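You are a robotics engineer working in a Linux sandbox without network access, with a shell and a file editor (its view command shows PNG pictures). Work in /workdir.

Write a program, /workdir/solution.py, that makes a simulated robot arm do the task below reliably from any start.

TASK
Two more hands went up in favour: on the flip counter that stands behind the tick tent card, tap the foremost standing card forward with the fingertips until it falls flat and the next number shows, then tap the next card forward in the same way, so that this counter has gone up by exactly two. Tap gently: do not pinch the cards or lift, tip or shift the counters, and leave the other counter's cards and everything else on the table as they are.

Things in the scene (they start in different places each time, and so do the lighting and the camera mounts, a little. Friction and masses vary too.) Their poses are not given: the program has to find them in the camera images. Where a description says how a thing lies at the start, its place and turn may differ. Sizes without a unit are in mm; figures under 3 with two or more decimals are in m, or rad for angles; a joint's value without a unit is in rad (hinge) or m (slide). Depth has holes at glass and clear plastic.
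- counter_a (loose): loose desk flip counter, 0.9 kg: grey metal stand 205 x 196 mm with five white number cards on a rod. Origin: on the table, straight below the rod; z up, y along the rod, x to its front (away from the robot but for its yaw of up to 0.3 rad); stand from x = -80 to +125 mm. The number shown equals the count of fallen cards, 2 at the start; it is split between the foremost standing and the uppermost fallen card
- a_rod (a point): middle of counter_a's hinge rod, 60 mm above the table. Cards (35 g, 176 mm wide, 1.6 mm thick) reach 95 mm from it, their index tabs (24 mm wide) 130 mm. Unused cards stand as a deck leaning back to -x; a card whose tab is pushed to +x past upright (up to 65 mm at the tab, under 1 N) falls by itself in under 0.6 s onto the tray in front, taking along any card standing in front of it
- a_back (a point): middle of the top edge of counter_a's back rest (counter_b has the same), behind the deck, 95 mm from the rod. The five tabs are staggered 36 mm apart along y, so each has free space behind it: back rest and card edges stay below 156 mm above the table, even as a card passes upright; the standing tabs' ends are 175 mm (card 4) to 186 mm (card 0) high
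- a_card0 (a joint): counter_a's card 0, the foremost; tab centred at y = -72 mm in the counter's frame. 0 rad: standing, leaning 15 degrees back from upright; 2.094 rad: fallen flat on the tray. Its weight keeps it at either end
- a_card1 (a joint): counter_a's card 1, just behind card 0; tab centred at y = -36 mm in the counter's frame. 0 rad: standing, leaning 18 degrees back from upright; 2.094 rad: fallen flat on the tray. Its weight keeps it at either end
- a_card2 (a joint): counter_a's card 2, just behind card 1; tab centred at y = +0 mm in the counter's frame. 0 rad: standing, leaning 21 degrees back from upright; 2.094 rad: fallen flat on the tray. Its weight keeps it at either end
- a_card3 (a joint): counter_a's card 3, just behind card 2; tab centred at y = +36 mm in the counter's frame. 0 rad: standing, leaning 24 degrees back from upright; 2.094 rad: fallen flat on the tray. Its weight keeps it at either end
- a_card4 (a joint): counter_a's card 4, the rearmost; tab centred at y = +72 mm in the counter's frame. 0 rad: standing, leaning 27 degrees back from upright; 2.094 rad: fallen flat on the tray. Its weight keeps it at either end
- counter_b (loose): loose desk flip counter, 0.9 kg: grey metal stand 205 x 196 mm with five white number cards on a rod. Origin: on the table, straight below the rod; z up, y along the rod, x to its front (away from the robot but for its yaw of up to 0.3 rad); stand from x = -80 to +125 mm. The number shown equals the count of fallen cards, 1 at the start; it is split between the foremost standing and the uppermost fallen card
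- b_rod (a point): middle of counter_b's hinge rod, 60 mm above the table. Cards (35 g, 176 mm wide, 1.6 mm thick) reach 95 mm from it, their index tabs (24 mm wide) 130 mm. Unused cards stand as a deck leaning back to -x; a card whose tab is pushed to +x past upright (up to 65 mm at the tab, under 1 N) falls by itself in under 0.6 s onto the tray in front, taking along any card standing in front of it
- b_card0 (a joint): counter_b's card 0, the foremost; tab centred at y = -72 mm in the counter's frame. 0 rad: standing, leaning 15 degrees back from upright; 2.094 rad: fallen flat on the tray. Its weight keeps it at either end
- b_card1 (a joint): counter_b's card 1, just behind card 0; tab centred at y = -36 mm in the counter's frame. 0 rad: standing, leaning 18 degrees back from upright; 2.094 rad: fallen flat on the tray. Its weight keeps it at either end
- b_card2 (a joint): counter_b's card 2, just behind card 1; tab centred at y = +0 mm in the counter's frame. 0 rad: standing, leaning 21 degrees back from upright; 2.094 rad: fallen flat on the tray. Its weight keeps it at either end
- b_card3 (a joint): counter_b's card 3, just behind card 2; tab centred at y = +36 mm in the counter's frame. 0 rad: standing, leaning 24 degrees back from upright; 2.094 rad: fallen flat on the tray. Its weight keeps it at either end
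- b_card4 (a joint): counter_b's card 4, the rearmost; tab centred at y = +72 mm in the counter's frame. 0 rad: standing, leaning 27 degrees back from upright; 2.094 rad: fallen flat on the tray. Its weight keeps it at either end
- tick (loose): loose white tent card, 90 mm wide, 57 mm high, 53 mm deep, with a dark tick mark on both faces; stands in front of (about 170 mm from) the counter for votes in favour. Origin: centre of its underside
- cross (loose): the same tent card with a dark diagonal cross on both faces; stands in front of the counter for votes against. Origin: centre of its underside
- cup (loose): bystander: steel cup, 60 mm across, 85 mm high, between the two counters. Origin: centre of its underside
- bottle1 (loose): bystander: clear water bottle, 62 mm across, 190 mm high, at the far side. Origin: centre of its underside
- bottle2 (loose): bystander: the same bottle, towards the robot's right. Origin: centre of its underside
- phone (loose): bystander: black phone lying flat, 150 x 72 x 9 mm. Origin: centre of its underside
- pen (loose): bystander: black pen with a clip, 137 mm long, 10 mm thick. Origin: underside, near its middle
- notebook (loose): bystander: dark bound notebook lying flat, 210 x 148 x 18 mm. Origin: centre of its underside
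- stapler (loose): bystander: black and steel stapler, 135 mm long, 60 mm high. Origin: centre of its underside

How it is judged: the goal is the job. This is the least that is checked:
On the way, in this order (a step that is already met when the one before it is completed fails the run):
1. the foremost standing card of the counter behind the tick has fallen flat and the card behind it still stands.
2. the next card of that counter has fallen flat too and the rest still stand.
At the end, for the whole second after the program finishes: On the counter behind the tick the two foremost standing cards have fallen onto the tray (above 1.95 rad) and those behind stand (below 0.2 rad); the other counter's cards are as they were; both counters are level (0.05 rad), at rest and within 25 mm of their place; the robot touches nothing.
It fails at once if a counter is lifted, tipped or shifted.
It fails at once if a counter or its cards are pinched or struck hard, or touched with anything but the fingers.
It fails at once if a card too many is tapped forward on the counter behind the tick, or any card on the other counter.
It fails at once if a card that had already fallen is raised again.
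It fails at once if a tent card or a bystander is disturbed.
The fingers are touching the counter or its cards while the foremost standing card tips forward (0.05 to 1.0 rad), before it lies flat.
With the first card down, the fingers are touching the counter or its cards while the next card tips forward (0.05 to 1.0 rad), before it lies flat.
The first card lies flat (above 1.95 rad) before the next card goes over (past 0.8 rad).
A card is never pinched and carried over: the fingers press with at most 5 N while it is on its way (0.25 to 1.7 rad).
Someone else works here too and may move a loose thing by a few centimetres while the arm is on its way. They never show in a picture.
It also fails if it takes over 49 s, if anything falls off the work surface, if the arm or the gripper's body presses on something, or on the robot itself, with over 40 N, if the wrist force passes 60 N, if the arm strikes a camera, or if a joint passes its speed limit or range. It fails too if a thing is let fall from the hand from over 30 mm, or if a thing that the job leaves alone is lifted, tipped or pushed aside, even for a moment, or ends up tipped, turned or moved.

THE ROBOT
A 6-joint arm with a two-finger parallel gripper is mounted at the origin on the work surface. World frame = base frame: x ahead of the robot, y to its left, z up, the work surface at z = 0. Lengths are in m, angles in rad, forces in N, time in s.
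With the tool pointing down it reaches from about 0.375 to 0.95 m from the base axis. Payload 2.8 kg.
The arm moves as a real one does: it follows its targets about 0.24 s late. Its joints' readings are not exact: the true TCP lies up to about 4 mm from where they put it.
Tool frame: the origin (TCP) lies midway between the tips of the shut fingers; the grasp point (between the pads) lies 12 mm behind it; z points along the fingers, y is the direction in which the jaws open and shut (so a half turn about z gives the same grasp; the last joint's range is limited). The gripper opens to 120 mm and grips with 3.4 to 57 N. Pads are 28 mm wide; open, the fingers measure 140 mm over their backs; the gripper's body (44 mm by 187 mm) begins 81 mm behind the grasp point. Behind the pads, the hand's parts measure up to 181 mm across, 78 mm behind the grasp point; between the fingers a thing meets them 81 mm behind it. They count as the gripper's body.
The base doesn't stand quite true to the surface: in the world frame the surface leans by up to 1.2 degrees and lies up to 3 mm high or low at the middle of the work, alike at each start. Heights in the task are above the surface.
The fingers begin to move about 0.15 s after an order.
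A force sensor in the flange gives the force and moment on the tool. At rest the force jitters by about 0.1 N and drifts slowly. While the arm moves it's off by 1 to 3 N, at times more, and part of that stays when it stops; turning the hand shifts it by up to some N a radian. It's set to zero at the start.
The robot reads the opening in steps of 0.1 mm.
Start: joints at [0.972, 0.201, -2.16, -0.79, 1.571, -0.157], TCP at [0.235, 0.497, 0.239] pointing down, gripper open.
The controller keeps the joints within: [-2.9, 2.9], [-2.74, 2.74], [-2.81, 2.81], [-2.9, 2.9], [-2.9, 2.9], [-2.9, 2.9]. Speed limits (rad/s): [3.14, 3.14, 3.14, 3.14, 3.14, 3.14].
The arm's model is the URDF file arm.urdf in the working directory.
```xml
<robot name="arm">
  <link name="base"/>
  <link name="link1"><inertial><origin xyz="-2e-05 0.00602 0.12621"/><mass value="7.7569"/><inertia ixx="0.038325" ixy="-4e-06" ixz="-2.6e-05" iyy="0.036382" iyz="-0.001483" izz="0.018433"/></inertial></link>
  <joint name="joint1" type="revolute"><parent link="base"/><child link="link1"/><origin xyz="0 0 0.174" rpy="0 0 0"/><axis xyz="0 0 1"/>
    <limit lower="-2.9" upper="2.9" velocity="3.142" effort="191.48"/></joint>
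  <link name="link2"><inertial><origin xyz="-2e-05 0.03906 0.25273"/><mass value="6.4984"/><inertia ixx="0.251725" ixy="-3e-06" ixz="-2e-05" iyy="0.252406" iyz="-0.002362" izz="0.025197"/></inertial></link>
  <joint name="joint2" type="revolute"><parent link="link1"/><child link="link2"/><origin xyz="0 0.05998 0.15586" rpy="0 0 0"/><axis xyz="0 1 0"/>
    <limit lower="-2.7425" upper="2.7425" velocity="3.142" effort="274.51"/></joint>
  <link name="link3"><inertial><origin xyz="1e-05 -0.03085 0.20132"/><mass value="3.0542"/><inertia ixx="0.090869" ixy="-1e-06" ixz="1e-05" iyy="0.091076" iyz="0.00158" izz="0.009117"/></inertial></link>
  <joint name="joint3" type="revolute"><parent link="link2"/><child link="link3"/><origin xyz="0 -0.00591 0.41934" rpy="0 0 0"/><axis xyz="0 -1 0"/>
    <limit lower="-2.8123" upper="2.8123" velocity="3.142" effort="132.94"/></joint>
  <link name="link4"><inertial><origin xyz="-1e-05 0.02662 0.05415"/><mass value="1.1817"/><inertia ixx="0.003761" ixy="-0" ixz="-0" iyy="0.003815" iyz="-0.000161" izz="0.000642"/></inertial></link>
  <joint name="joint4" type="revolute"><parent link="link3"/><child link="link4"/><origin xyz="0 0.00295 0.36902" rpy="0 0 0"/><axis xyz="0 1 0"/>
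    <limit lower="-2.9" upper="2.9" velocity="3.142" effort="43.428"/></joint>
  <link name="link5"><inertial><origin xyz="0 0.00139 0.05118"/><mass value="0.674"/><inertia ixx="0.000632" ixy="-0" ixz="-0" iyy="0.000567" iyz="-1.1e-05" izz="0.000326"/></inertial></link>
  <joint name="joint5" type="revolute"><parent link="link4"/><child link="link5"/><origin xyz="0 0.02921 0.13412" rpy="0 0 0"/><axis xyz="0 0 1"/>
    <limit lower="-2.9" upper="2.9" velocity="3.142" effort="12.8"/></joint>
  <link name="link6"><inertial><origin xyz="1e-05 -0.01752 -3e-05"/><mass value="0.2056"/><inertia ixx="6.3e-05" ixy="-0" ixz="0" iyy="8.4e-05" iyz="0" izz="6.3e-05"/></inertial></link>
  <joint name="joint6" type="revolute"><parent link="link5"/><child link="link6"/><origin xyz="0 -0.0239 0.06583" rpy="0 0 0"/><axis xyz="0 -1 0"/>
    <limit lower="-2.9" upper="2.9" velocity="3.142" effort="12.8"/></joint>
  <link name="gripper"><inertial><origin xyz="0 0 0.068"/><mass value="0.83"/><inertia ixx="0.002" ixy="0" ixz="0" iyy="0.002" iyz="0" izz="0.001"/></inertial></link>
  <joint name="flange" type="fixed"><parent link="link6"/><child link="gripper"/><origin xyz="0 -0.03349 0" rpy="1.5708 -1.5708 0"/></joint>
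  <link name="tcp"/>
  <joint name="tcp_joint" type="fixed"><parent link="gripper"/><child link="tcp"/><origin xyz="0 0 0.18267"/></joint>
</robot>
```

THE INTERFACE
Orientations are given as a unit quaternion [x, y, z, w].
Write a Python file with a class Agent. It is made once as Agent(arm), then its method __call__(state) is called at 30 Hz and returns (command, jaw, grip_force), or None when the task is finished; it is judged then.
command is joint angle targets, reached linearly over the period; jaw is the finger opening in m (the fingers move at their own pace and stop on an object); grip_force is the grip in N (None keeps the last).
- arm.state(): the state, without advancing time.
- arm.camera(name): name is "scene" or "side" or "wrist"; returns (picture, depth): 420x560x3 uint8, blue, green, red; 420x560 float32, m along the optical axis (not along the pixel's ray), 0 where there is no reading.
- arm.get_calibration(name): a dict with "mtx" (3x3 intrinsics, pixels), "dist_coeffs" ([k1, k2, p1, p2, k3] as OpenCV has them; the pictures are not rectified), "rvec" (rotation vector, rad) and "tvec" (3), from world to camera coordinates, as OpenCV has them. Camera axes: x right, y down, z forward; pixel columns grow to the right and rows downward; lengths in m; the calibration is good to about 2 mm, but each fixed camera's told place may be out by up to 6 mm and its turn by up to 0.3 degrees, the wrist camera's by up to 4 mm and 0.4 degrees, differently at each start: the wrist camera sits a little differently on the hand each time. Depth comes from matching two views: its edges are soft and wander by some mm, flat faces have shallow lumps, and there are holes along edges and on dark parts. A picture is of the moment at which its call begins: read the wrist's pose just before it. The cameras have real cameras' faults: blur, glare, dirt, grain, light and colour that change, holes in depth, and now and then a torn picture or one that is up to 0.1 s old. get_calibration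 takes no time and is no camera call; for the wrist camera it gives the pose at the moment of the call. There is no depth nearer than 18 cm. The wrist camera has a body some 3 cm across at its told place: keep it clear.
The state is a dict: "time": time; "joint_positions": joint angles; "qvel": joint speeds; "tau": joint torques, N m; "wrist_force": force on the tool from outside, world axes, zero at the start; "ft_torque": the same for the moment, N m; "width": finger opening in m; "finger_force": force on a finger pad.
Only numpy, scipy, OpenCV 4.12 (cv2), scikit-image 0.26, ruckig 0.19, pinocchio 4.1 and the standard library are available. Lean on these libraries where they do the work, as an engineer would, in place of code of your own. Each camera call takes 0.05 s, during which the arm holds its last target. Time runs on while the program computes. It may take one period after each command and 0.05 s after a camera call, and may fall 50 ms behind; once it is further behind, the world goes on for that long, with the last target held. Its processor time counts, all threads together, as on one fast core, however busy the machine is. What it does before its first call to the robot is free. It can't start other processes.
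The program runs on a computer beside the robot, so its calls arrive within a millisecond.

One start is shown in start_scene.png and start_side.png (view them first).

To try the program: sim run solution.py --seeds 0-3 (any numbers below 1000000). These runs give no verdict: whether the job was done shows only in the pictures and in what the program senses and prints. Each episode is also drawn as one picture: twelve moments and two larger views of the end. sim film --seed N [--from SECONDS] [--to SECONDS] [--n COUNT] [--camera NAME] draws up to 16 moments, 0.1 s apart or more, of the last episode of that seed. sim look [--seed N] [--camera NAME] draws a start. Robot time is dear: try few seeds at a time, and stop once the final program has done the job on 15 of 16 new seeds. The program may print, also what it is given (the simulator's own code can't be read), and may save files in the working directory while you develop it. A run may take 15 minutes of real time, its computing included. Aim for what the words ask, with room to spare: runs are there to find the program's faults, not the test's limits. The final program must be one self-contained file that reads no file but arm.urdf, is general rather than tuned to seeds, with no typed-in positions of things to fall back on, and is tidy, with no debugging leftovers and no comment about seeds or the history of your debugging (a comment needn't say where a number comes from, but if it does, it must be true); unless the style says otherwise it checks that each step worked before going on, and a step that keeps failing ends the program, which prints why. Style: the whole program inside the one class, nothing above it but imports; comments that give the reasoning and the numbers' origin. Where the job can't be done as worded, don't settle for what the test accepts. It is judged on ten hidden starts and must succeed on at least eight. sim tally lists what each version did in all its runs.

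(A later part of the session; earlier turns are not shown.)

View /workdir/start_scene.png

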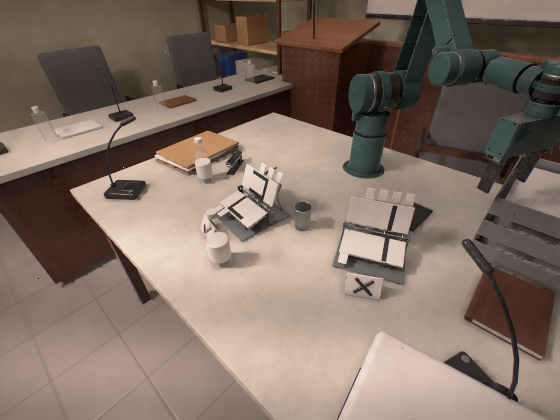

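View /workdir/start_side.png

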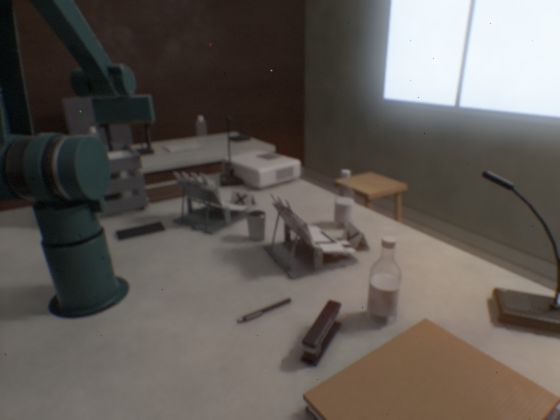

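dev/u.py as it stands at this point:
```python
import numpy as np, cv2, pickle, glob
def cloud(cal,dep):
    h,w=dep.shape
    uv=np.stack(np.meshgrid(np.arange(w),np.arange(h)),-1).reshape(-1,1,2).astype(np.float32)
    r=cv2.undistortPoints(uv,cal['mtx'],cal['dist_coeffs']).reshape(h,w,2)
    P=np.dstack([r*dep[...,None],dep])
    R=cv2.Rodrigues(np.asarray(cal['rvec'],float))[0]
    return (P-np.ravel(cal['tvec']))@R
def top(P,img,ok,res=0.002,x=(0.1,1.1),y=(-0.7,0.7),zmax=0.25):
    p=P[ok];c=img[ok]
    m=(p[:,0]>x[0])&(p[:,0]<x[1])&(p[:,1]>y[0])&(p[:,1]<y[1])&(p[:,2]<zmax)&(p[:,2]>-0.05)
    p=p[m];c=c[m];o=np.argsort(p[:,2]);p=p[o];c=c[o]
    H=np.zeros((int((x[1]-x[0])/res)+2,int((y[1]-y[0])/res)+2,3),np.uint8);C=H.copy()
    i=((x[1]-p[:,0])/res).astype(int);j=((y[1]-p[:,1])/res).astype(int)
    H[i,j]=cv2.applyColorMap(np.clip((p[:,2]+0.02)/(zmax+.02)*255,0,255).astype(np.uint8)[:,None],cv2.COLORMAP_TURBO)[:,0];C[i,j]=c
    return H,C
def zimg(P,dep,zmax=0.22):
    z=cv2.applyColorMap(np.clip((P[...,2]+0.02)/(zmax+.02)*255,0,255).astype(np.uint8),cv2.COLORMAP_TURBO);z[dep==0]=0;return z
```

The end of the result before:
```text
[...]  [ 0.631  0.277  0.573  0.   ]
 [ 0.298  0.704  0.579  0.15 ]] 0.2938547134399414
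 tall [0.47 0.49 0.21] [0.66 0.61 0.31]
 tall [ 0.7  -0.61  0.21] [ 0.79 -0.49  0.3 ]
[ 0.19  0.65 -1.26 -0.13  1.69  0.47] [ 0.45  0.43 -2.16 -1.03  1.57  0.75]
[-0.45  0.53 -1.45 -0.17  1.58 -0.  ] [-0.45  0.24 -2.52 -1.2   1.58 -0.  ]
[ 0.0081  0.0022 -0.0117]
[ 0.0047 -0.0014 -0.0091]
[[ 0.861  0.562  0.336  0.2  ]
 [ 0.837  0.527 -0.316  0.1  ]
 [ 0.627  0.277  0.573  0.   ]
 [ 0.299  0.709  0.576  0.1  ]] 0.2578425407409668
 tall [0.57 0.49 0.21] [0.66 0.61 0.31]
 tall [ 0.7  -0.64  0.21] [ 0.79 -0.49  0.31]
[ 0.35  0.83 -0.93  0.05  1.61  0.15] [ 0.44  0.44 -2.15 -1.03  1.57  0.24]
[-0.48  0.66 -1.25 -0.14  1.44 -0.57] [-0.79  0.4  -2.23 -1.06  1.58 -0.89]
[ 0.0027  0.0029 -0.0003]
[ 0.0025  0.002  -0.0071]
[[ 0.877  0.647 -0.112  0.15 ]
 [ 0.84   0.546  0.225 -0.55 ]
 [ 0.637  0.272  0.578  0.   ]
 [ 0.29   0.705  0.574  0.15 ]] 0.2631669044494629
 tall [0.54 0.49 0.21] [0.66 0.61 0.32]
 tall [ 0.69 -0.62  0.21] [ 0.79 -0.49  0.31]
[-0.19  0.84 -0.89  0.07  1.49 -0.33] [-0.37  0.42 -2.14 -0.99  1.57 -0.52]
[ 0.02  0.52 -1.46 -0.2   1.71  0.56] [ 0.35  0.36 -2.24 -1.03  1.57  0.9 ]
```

```bash
cd /workdir; (cat dev/base.py; cat <<'E'
import pickle,time
class Agent(Base):
    def snap(self,name,cam='wrist'):
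        cal=self.arm.get_calibration(cam); self.d[name]=(cal,)+tuple(self.arm.camera(cam))+(self.arm.state(),self.q.copy()); 
        if cam=='wrist': print(name,round(self.state['time'],1),((self.fk(self.state['joint_positions'])-self.fk(self.q))[:3,3]*1000).round(1),self.state['wrist_force'].round(1),self.state['width'])
    def job(self):
        self.d={}
        self.snap('scene','scene');self.snap('side','side')
        o=self.coarse([self.cloud(self.d[c][0],self.d[c][2]) for c in ['scene','side']])[:2]
        o=o[np.argsort(-o[:,2])];print(o);self.d['o']=o;self.d['table']=self.table
        T=self.fk(self.q);T[2,3]=0.37;yield from self.move(T,1)
        for i,c in enumerate(o):
            F=self.frame(*c[1:])
            yield from self.move(self.tool(F,[0.17,0,0.36],0.2),2.2)
            yield from self.move(self.tool(F,[0.17,0,0.27],0.25),0.8);yield from self.wait(0.6);self.snap('far%d'%i)
            yield from self.move(self.tool(F,[0.06,0,0.26],0.2),1);yield from self.wait(0.6);self.snap('mid%d'%i)
            yield from self.move(self.tool(F,[-0.02,0,0.26],0.0),1);yield from self.wait(0.6);self.snap('top%d'%i)
            yield from self.move(self.tool(F,[-0.085,0,0.22],0.0),1);yield from self.wait(0.6);self.snap('hov%d'%i)
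            yield from self.move(self.tool(F,[-0.085,0,0.3],0.0),0.7)
        pickle.dump(self.d,open('data/c1_%d.pkl'%(time.time()*1000),'wb'))
E
) > dev/cap1.py; sim run dev/cap1.py --seeds 4-6
cat > dev/v1.py <<'E'
from u import *
for n,f in enumerate(sorted(glob.glob('data/c1*'))):
    d=pickle.load(open(f,'rb'));rows=[]
    for i in '01':
        rows.append(np.hstack([d[k+i][1] for k in ['far','mid','top','hov']]))
        rows.append(np.hstack([zimg(cloud(d[k+i][0],d[k+i][2]),d[k+i][2]) for k in ['far','mid','top','hov']]))
    cv2.imwrite('pics/b%d.png'%n,np.vstack(rows))
E
python dev/v1.py
```

View /workdir/pics/b0.png

```text
seed 4: ran (21.09 s, 0.09 s of it while the program computed)
  peaks (forces smoothed over 0.04 s; joint_speed as a share of its limit): {'wrist_N': 1.48, 'joint_speed': 0.27}
  printed:
    [ 0.004   0.     -0.0009]
    [ 0.0046  0.0027 -0.0067]
    [[ 8.32142830e-01  5.22751645e-01  3.26945282e-01 -1.00000000e-01]
     [ 8.45238090e-01  5.52500000e-01 -1.17500000e-01  6.66133815e-16]]
    far0 4.8 [0.1 0.1 0.4] [1.  4.5 1.6] 0.0010350000000000001
    mid0 6.4 [ 0.2 -0.1 -0.1] [1.1 4.2 0.9] 0.0010350000000000001
    top0 8.1 [ 0.2 -0.   0.1] [ 1.   5.1 -0.3] 0.0010350000000000001
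    hov0 9.7 [ 0.2 -0.1  0.1] [0.7 4.4 0.6] 0.0010350000000000001
    far1 14.1 [ 0.  -0.6  0.4] [1.2 4.5 1.3] 0.0010350000000000001
    mid1 15.7 [ 0.2  0.  -0.1] [0.8 4.6 0.7] 0.0010350000000000001
    top1 17.4 [ 0.2 -0.   0.1] [0.3 4.6 0.4] 0.0010350000000000001
    hov1 19.0 [0.2 0.1 0.1] [0.2 4.3 0.6] 0.0010350000000000001
seed 5: ran (21.09 s, 0.09 s of it while the program computed)
  peaks (forces smoothed over 0.04 s; joint_speed as a share of its limit): {'wrist_N': 1.51, 'joint_speed': 0.25}
  printed:
    [ 0.004  -0.0027 -0.0013]
    [ 0.0082  0.0027 -0.0031]
    [[ 0.8214286   0.49801528  0.29798201 -0.05      ]
     [ 0.80238098  0.50165222 -0.12392558  0.15      ]]
    far0 4.8 [0.1 0.1 0.4] [ 5.3 -1.4 -0.1] 0.0010350000000000001
    mid0 6.4 [ 0.2 -0.1 -0.1] [ 5.2 -1.1 -0.6] 0.0010350000000000001
    top0 8.1 [ 0.2 -0.   0.1] [ 3.9 -1.1  0.2] 0.0010350000000000001
    hov0 9.7 [ 0.2 -0.1  0.1] [ 4.2 -1.4  0.6] 0.0010350000000000001
    far1 14.1 [ 0.1 -0.1  0.4] [ 4.5 -0.8 -0.1] 0.0010350000000000001
    mid1 15.7 [ 0.2  0.  -0.1] [ 4.5 -0.2 -0.8] 0.0010350000000000001
    top1 17.4 [0.2 0.  0. ] [ 3.1 -0.3  0.4] 0.0010350000000000001
    hov1 19.0 [0.2 0.  0.1] [ 3.3 -0.6  0.5] 0.0010350000000000001
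seed 6: ran (21.09 s, 0.09 s of it while the program computed)
  peaks (forces smoothed over 0.04 s; joint_speed as a share of its limit): {'wrist_N': 1.46, 'joint_speed': 0.43}
  printed:
    [ 0.0085 -0.001  -0.0054]
    [ 0.0108 -0.0015 -0.0051]
    [[ 0.86666667  0.46168531  0.31774074  0.5       ]
     [ 0.80714285  0.61961042 -0.22681585  0.05      ]]
    far0 4.8 [0.1 0.1 0.4] [ 1.5 -2.5 -0.4] 0.0010350000000000001
    mid0 6.4 [ 0.2 -0.  -0.1] [ 2.  -1.6 -0.7] 0.0010350000000000001
    top0 8.1 [0.2 0.  0.1] [ 2.4 -1.5  0.5] 0.0010350000000000001
    hov0 9.7 [0.2 0.1 0.1] [ 2.5 -2.1  0.7] 0.0010350000000000001
    far1 14.1 [ 0.1 -0.1  0.4] [ 2.1 -4.1 -0.7] 0.0010350000000000001
    mid1 15.7 [ 0.2  0.1 -0.2] [ 2.7 -3.3 -0.5] 0.0010350000000000001
    top1 17.4 [0.2 0.  0.1] [ 3.1 -3.4  0.2] 0.0010350000000000001
    hov1 19.0 [ 0.2 -0.   0.1] [ 2.9 -3.8  0.4] 0.0010350000000000001
seed 4 drawn, picture: /workdir/pics/film_7_4.png
seed 5 drawn, picture: /workdir/pics/film_7_5.png
seed 6 drawn, picture: /workdir/pics/film_7_6.png
3 run
```

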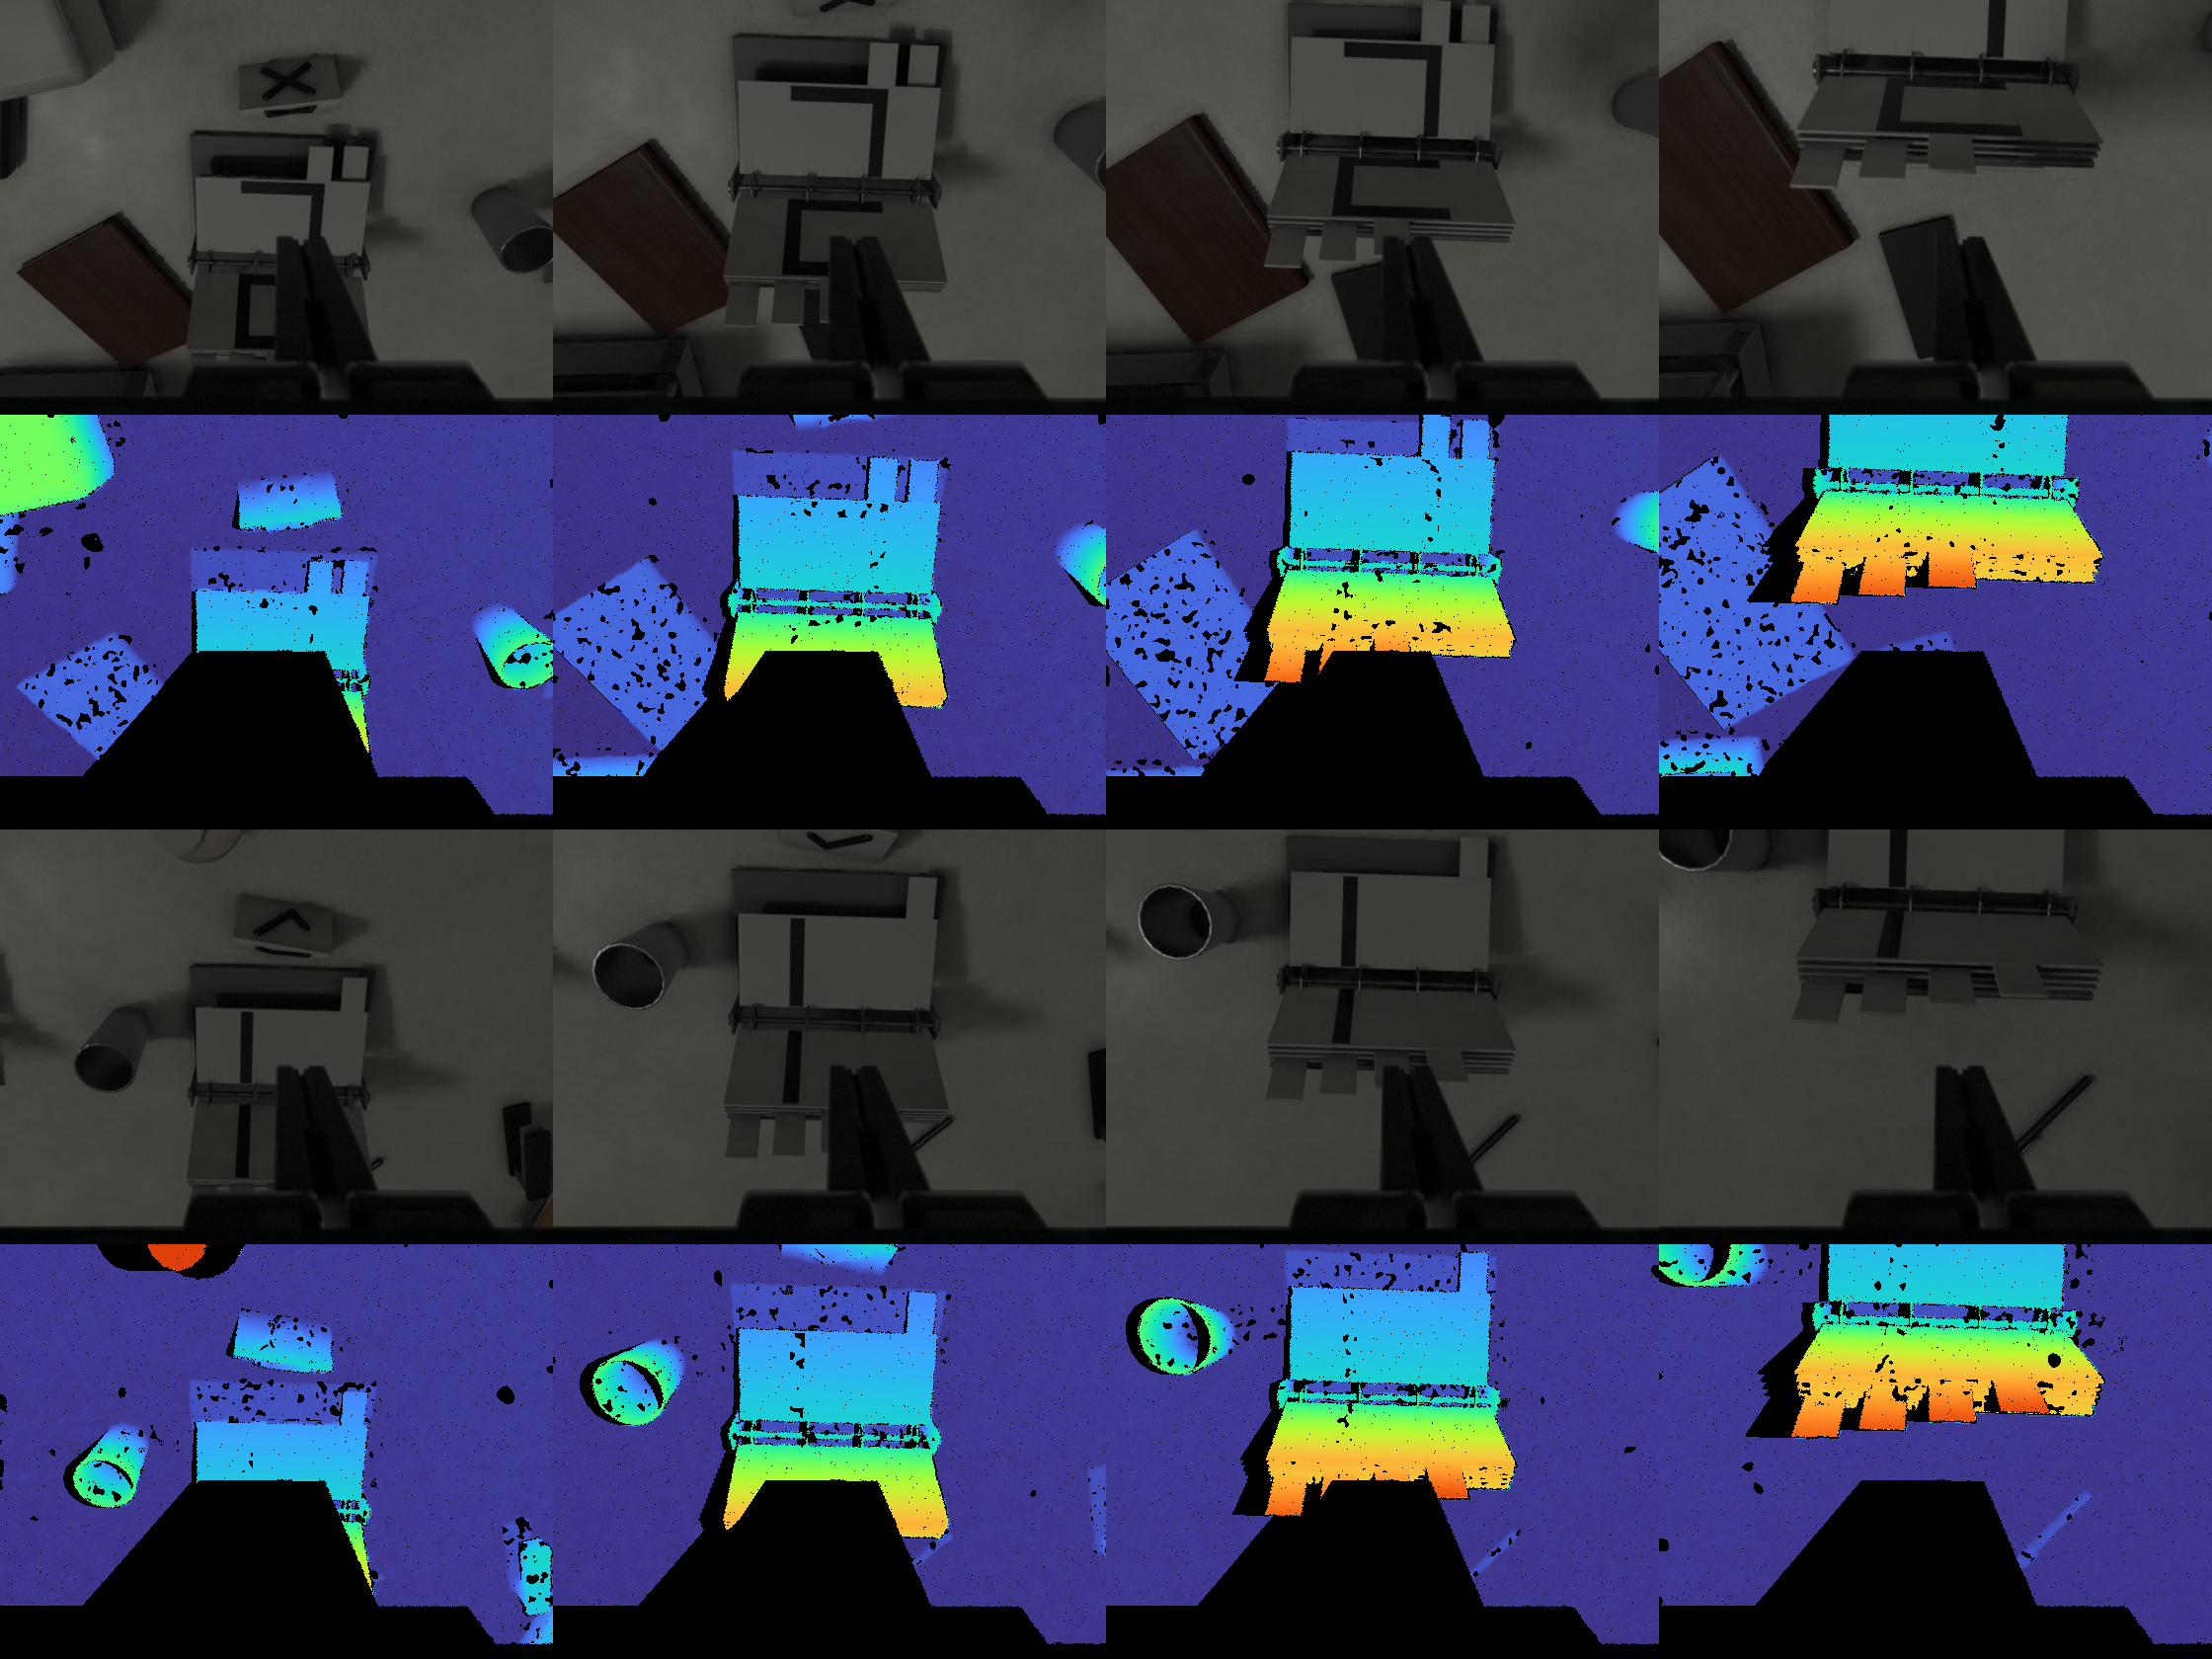

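View /workdir/pics/b1.png

View /workdir/pics/b2.png

View /workdir/pics/film_7_6.png

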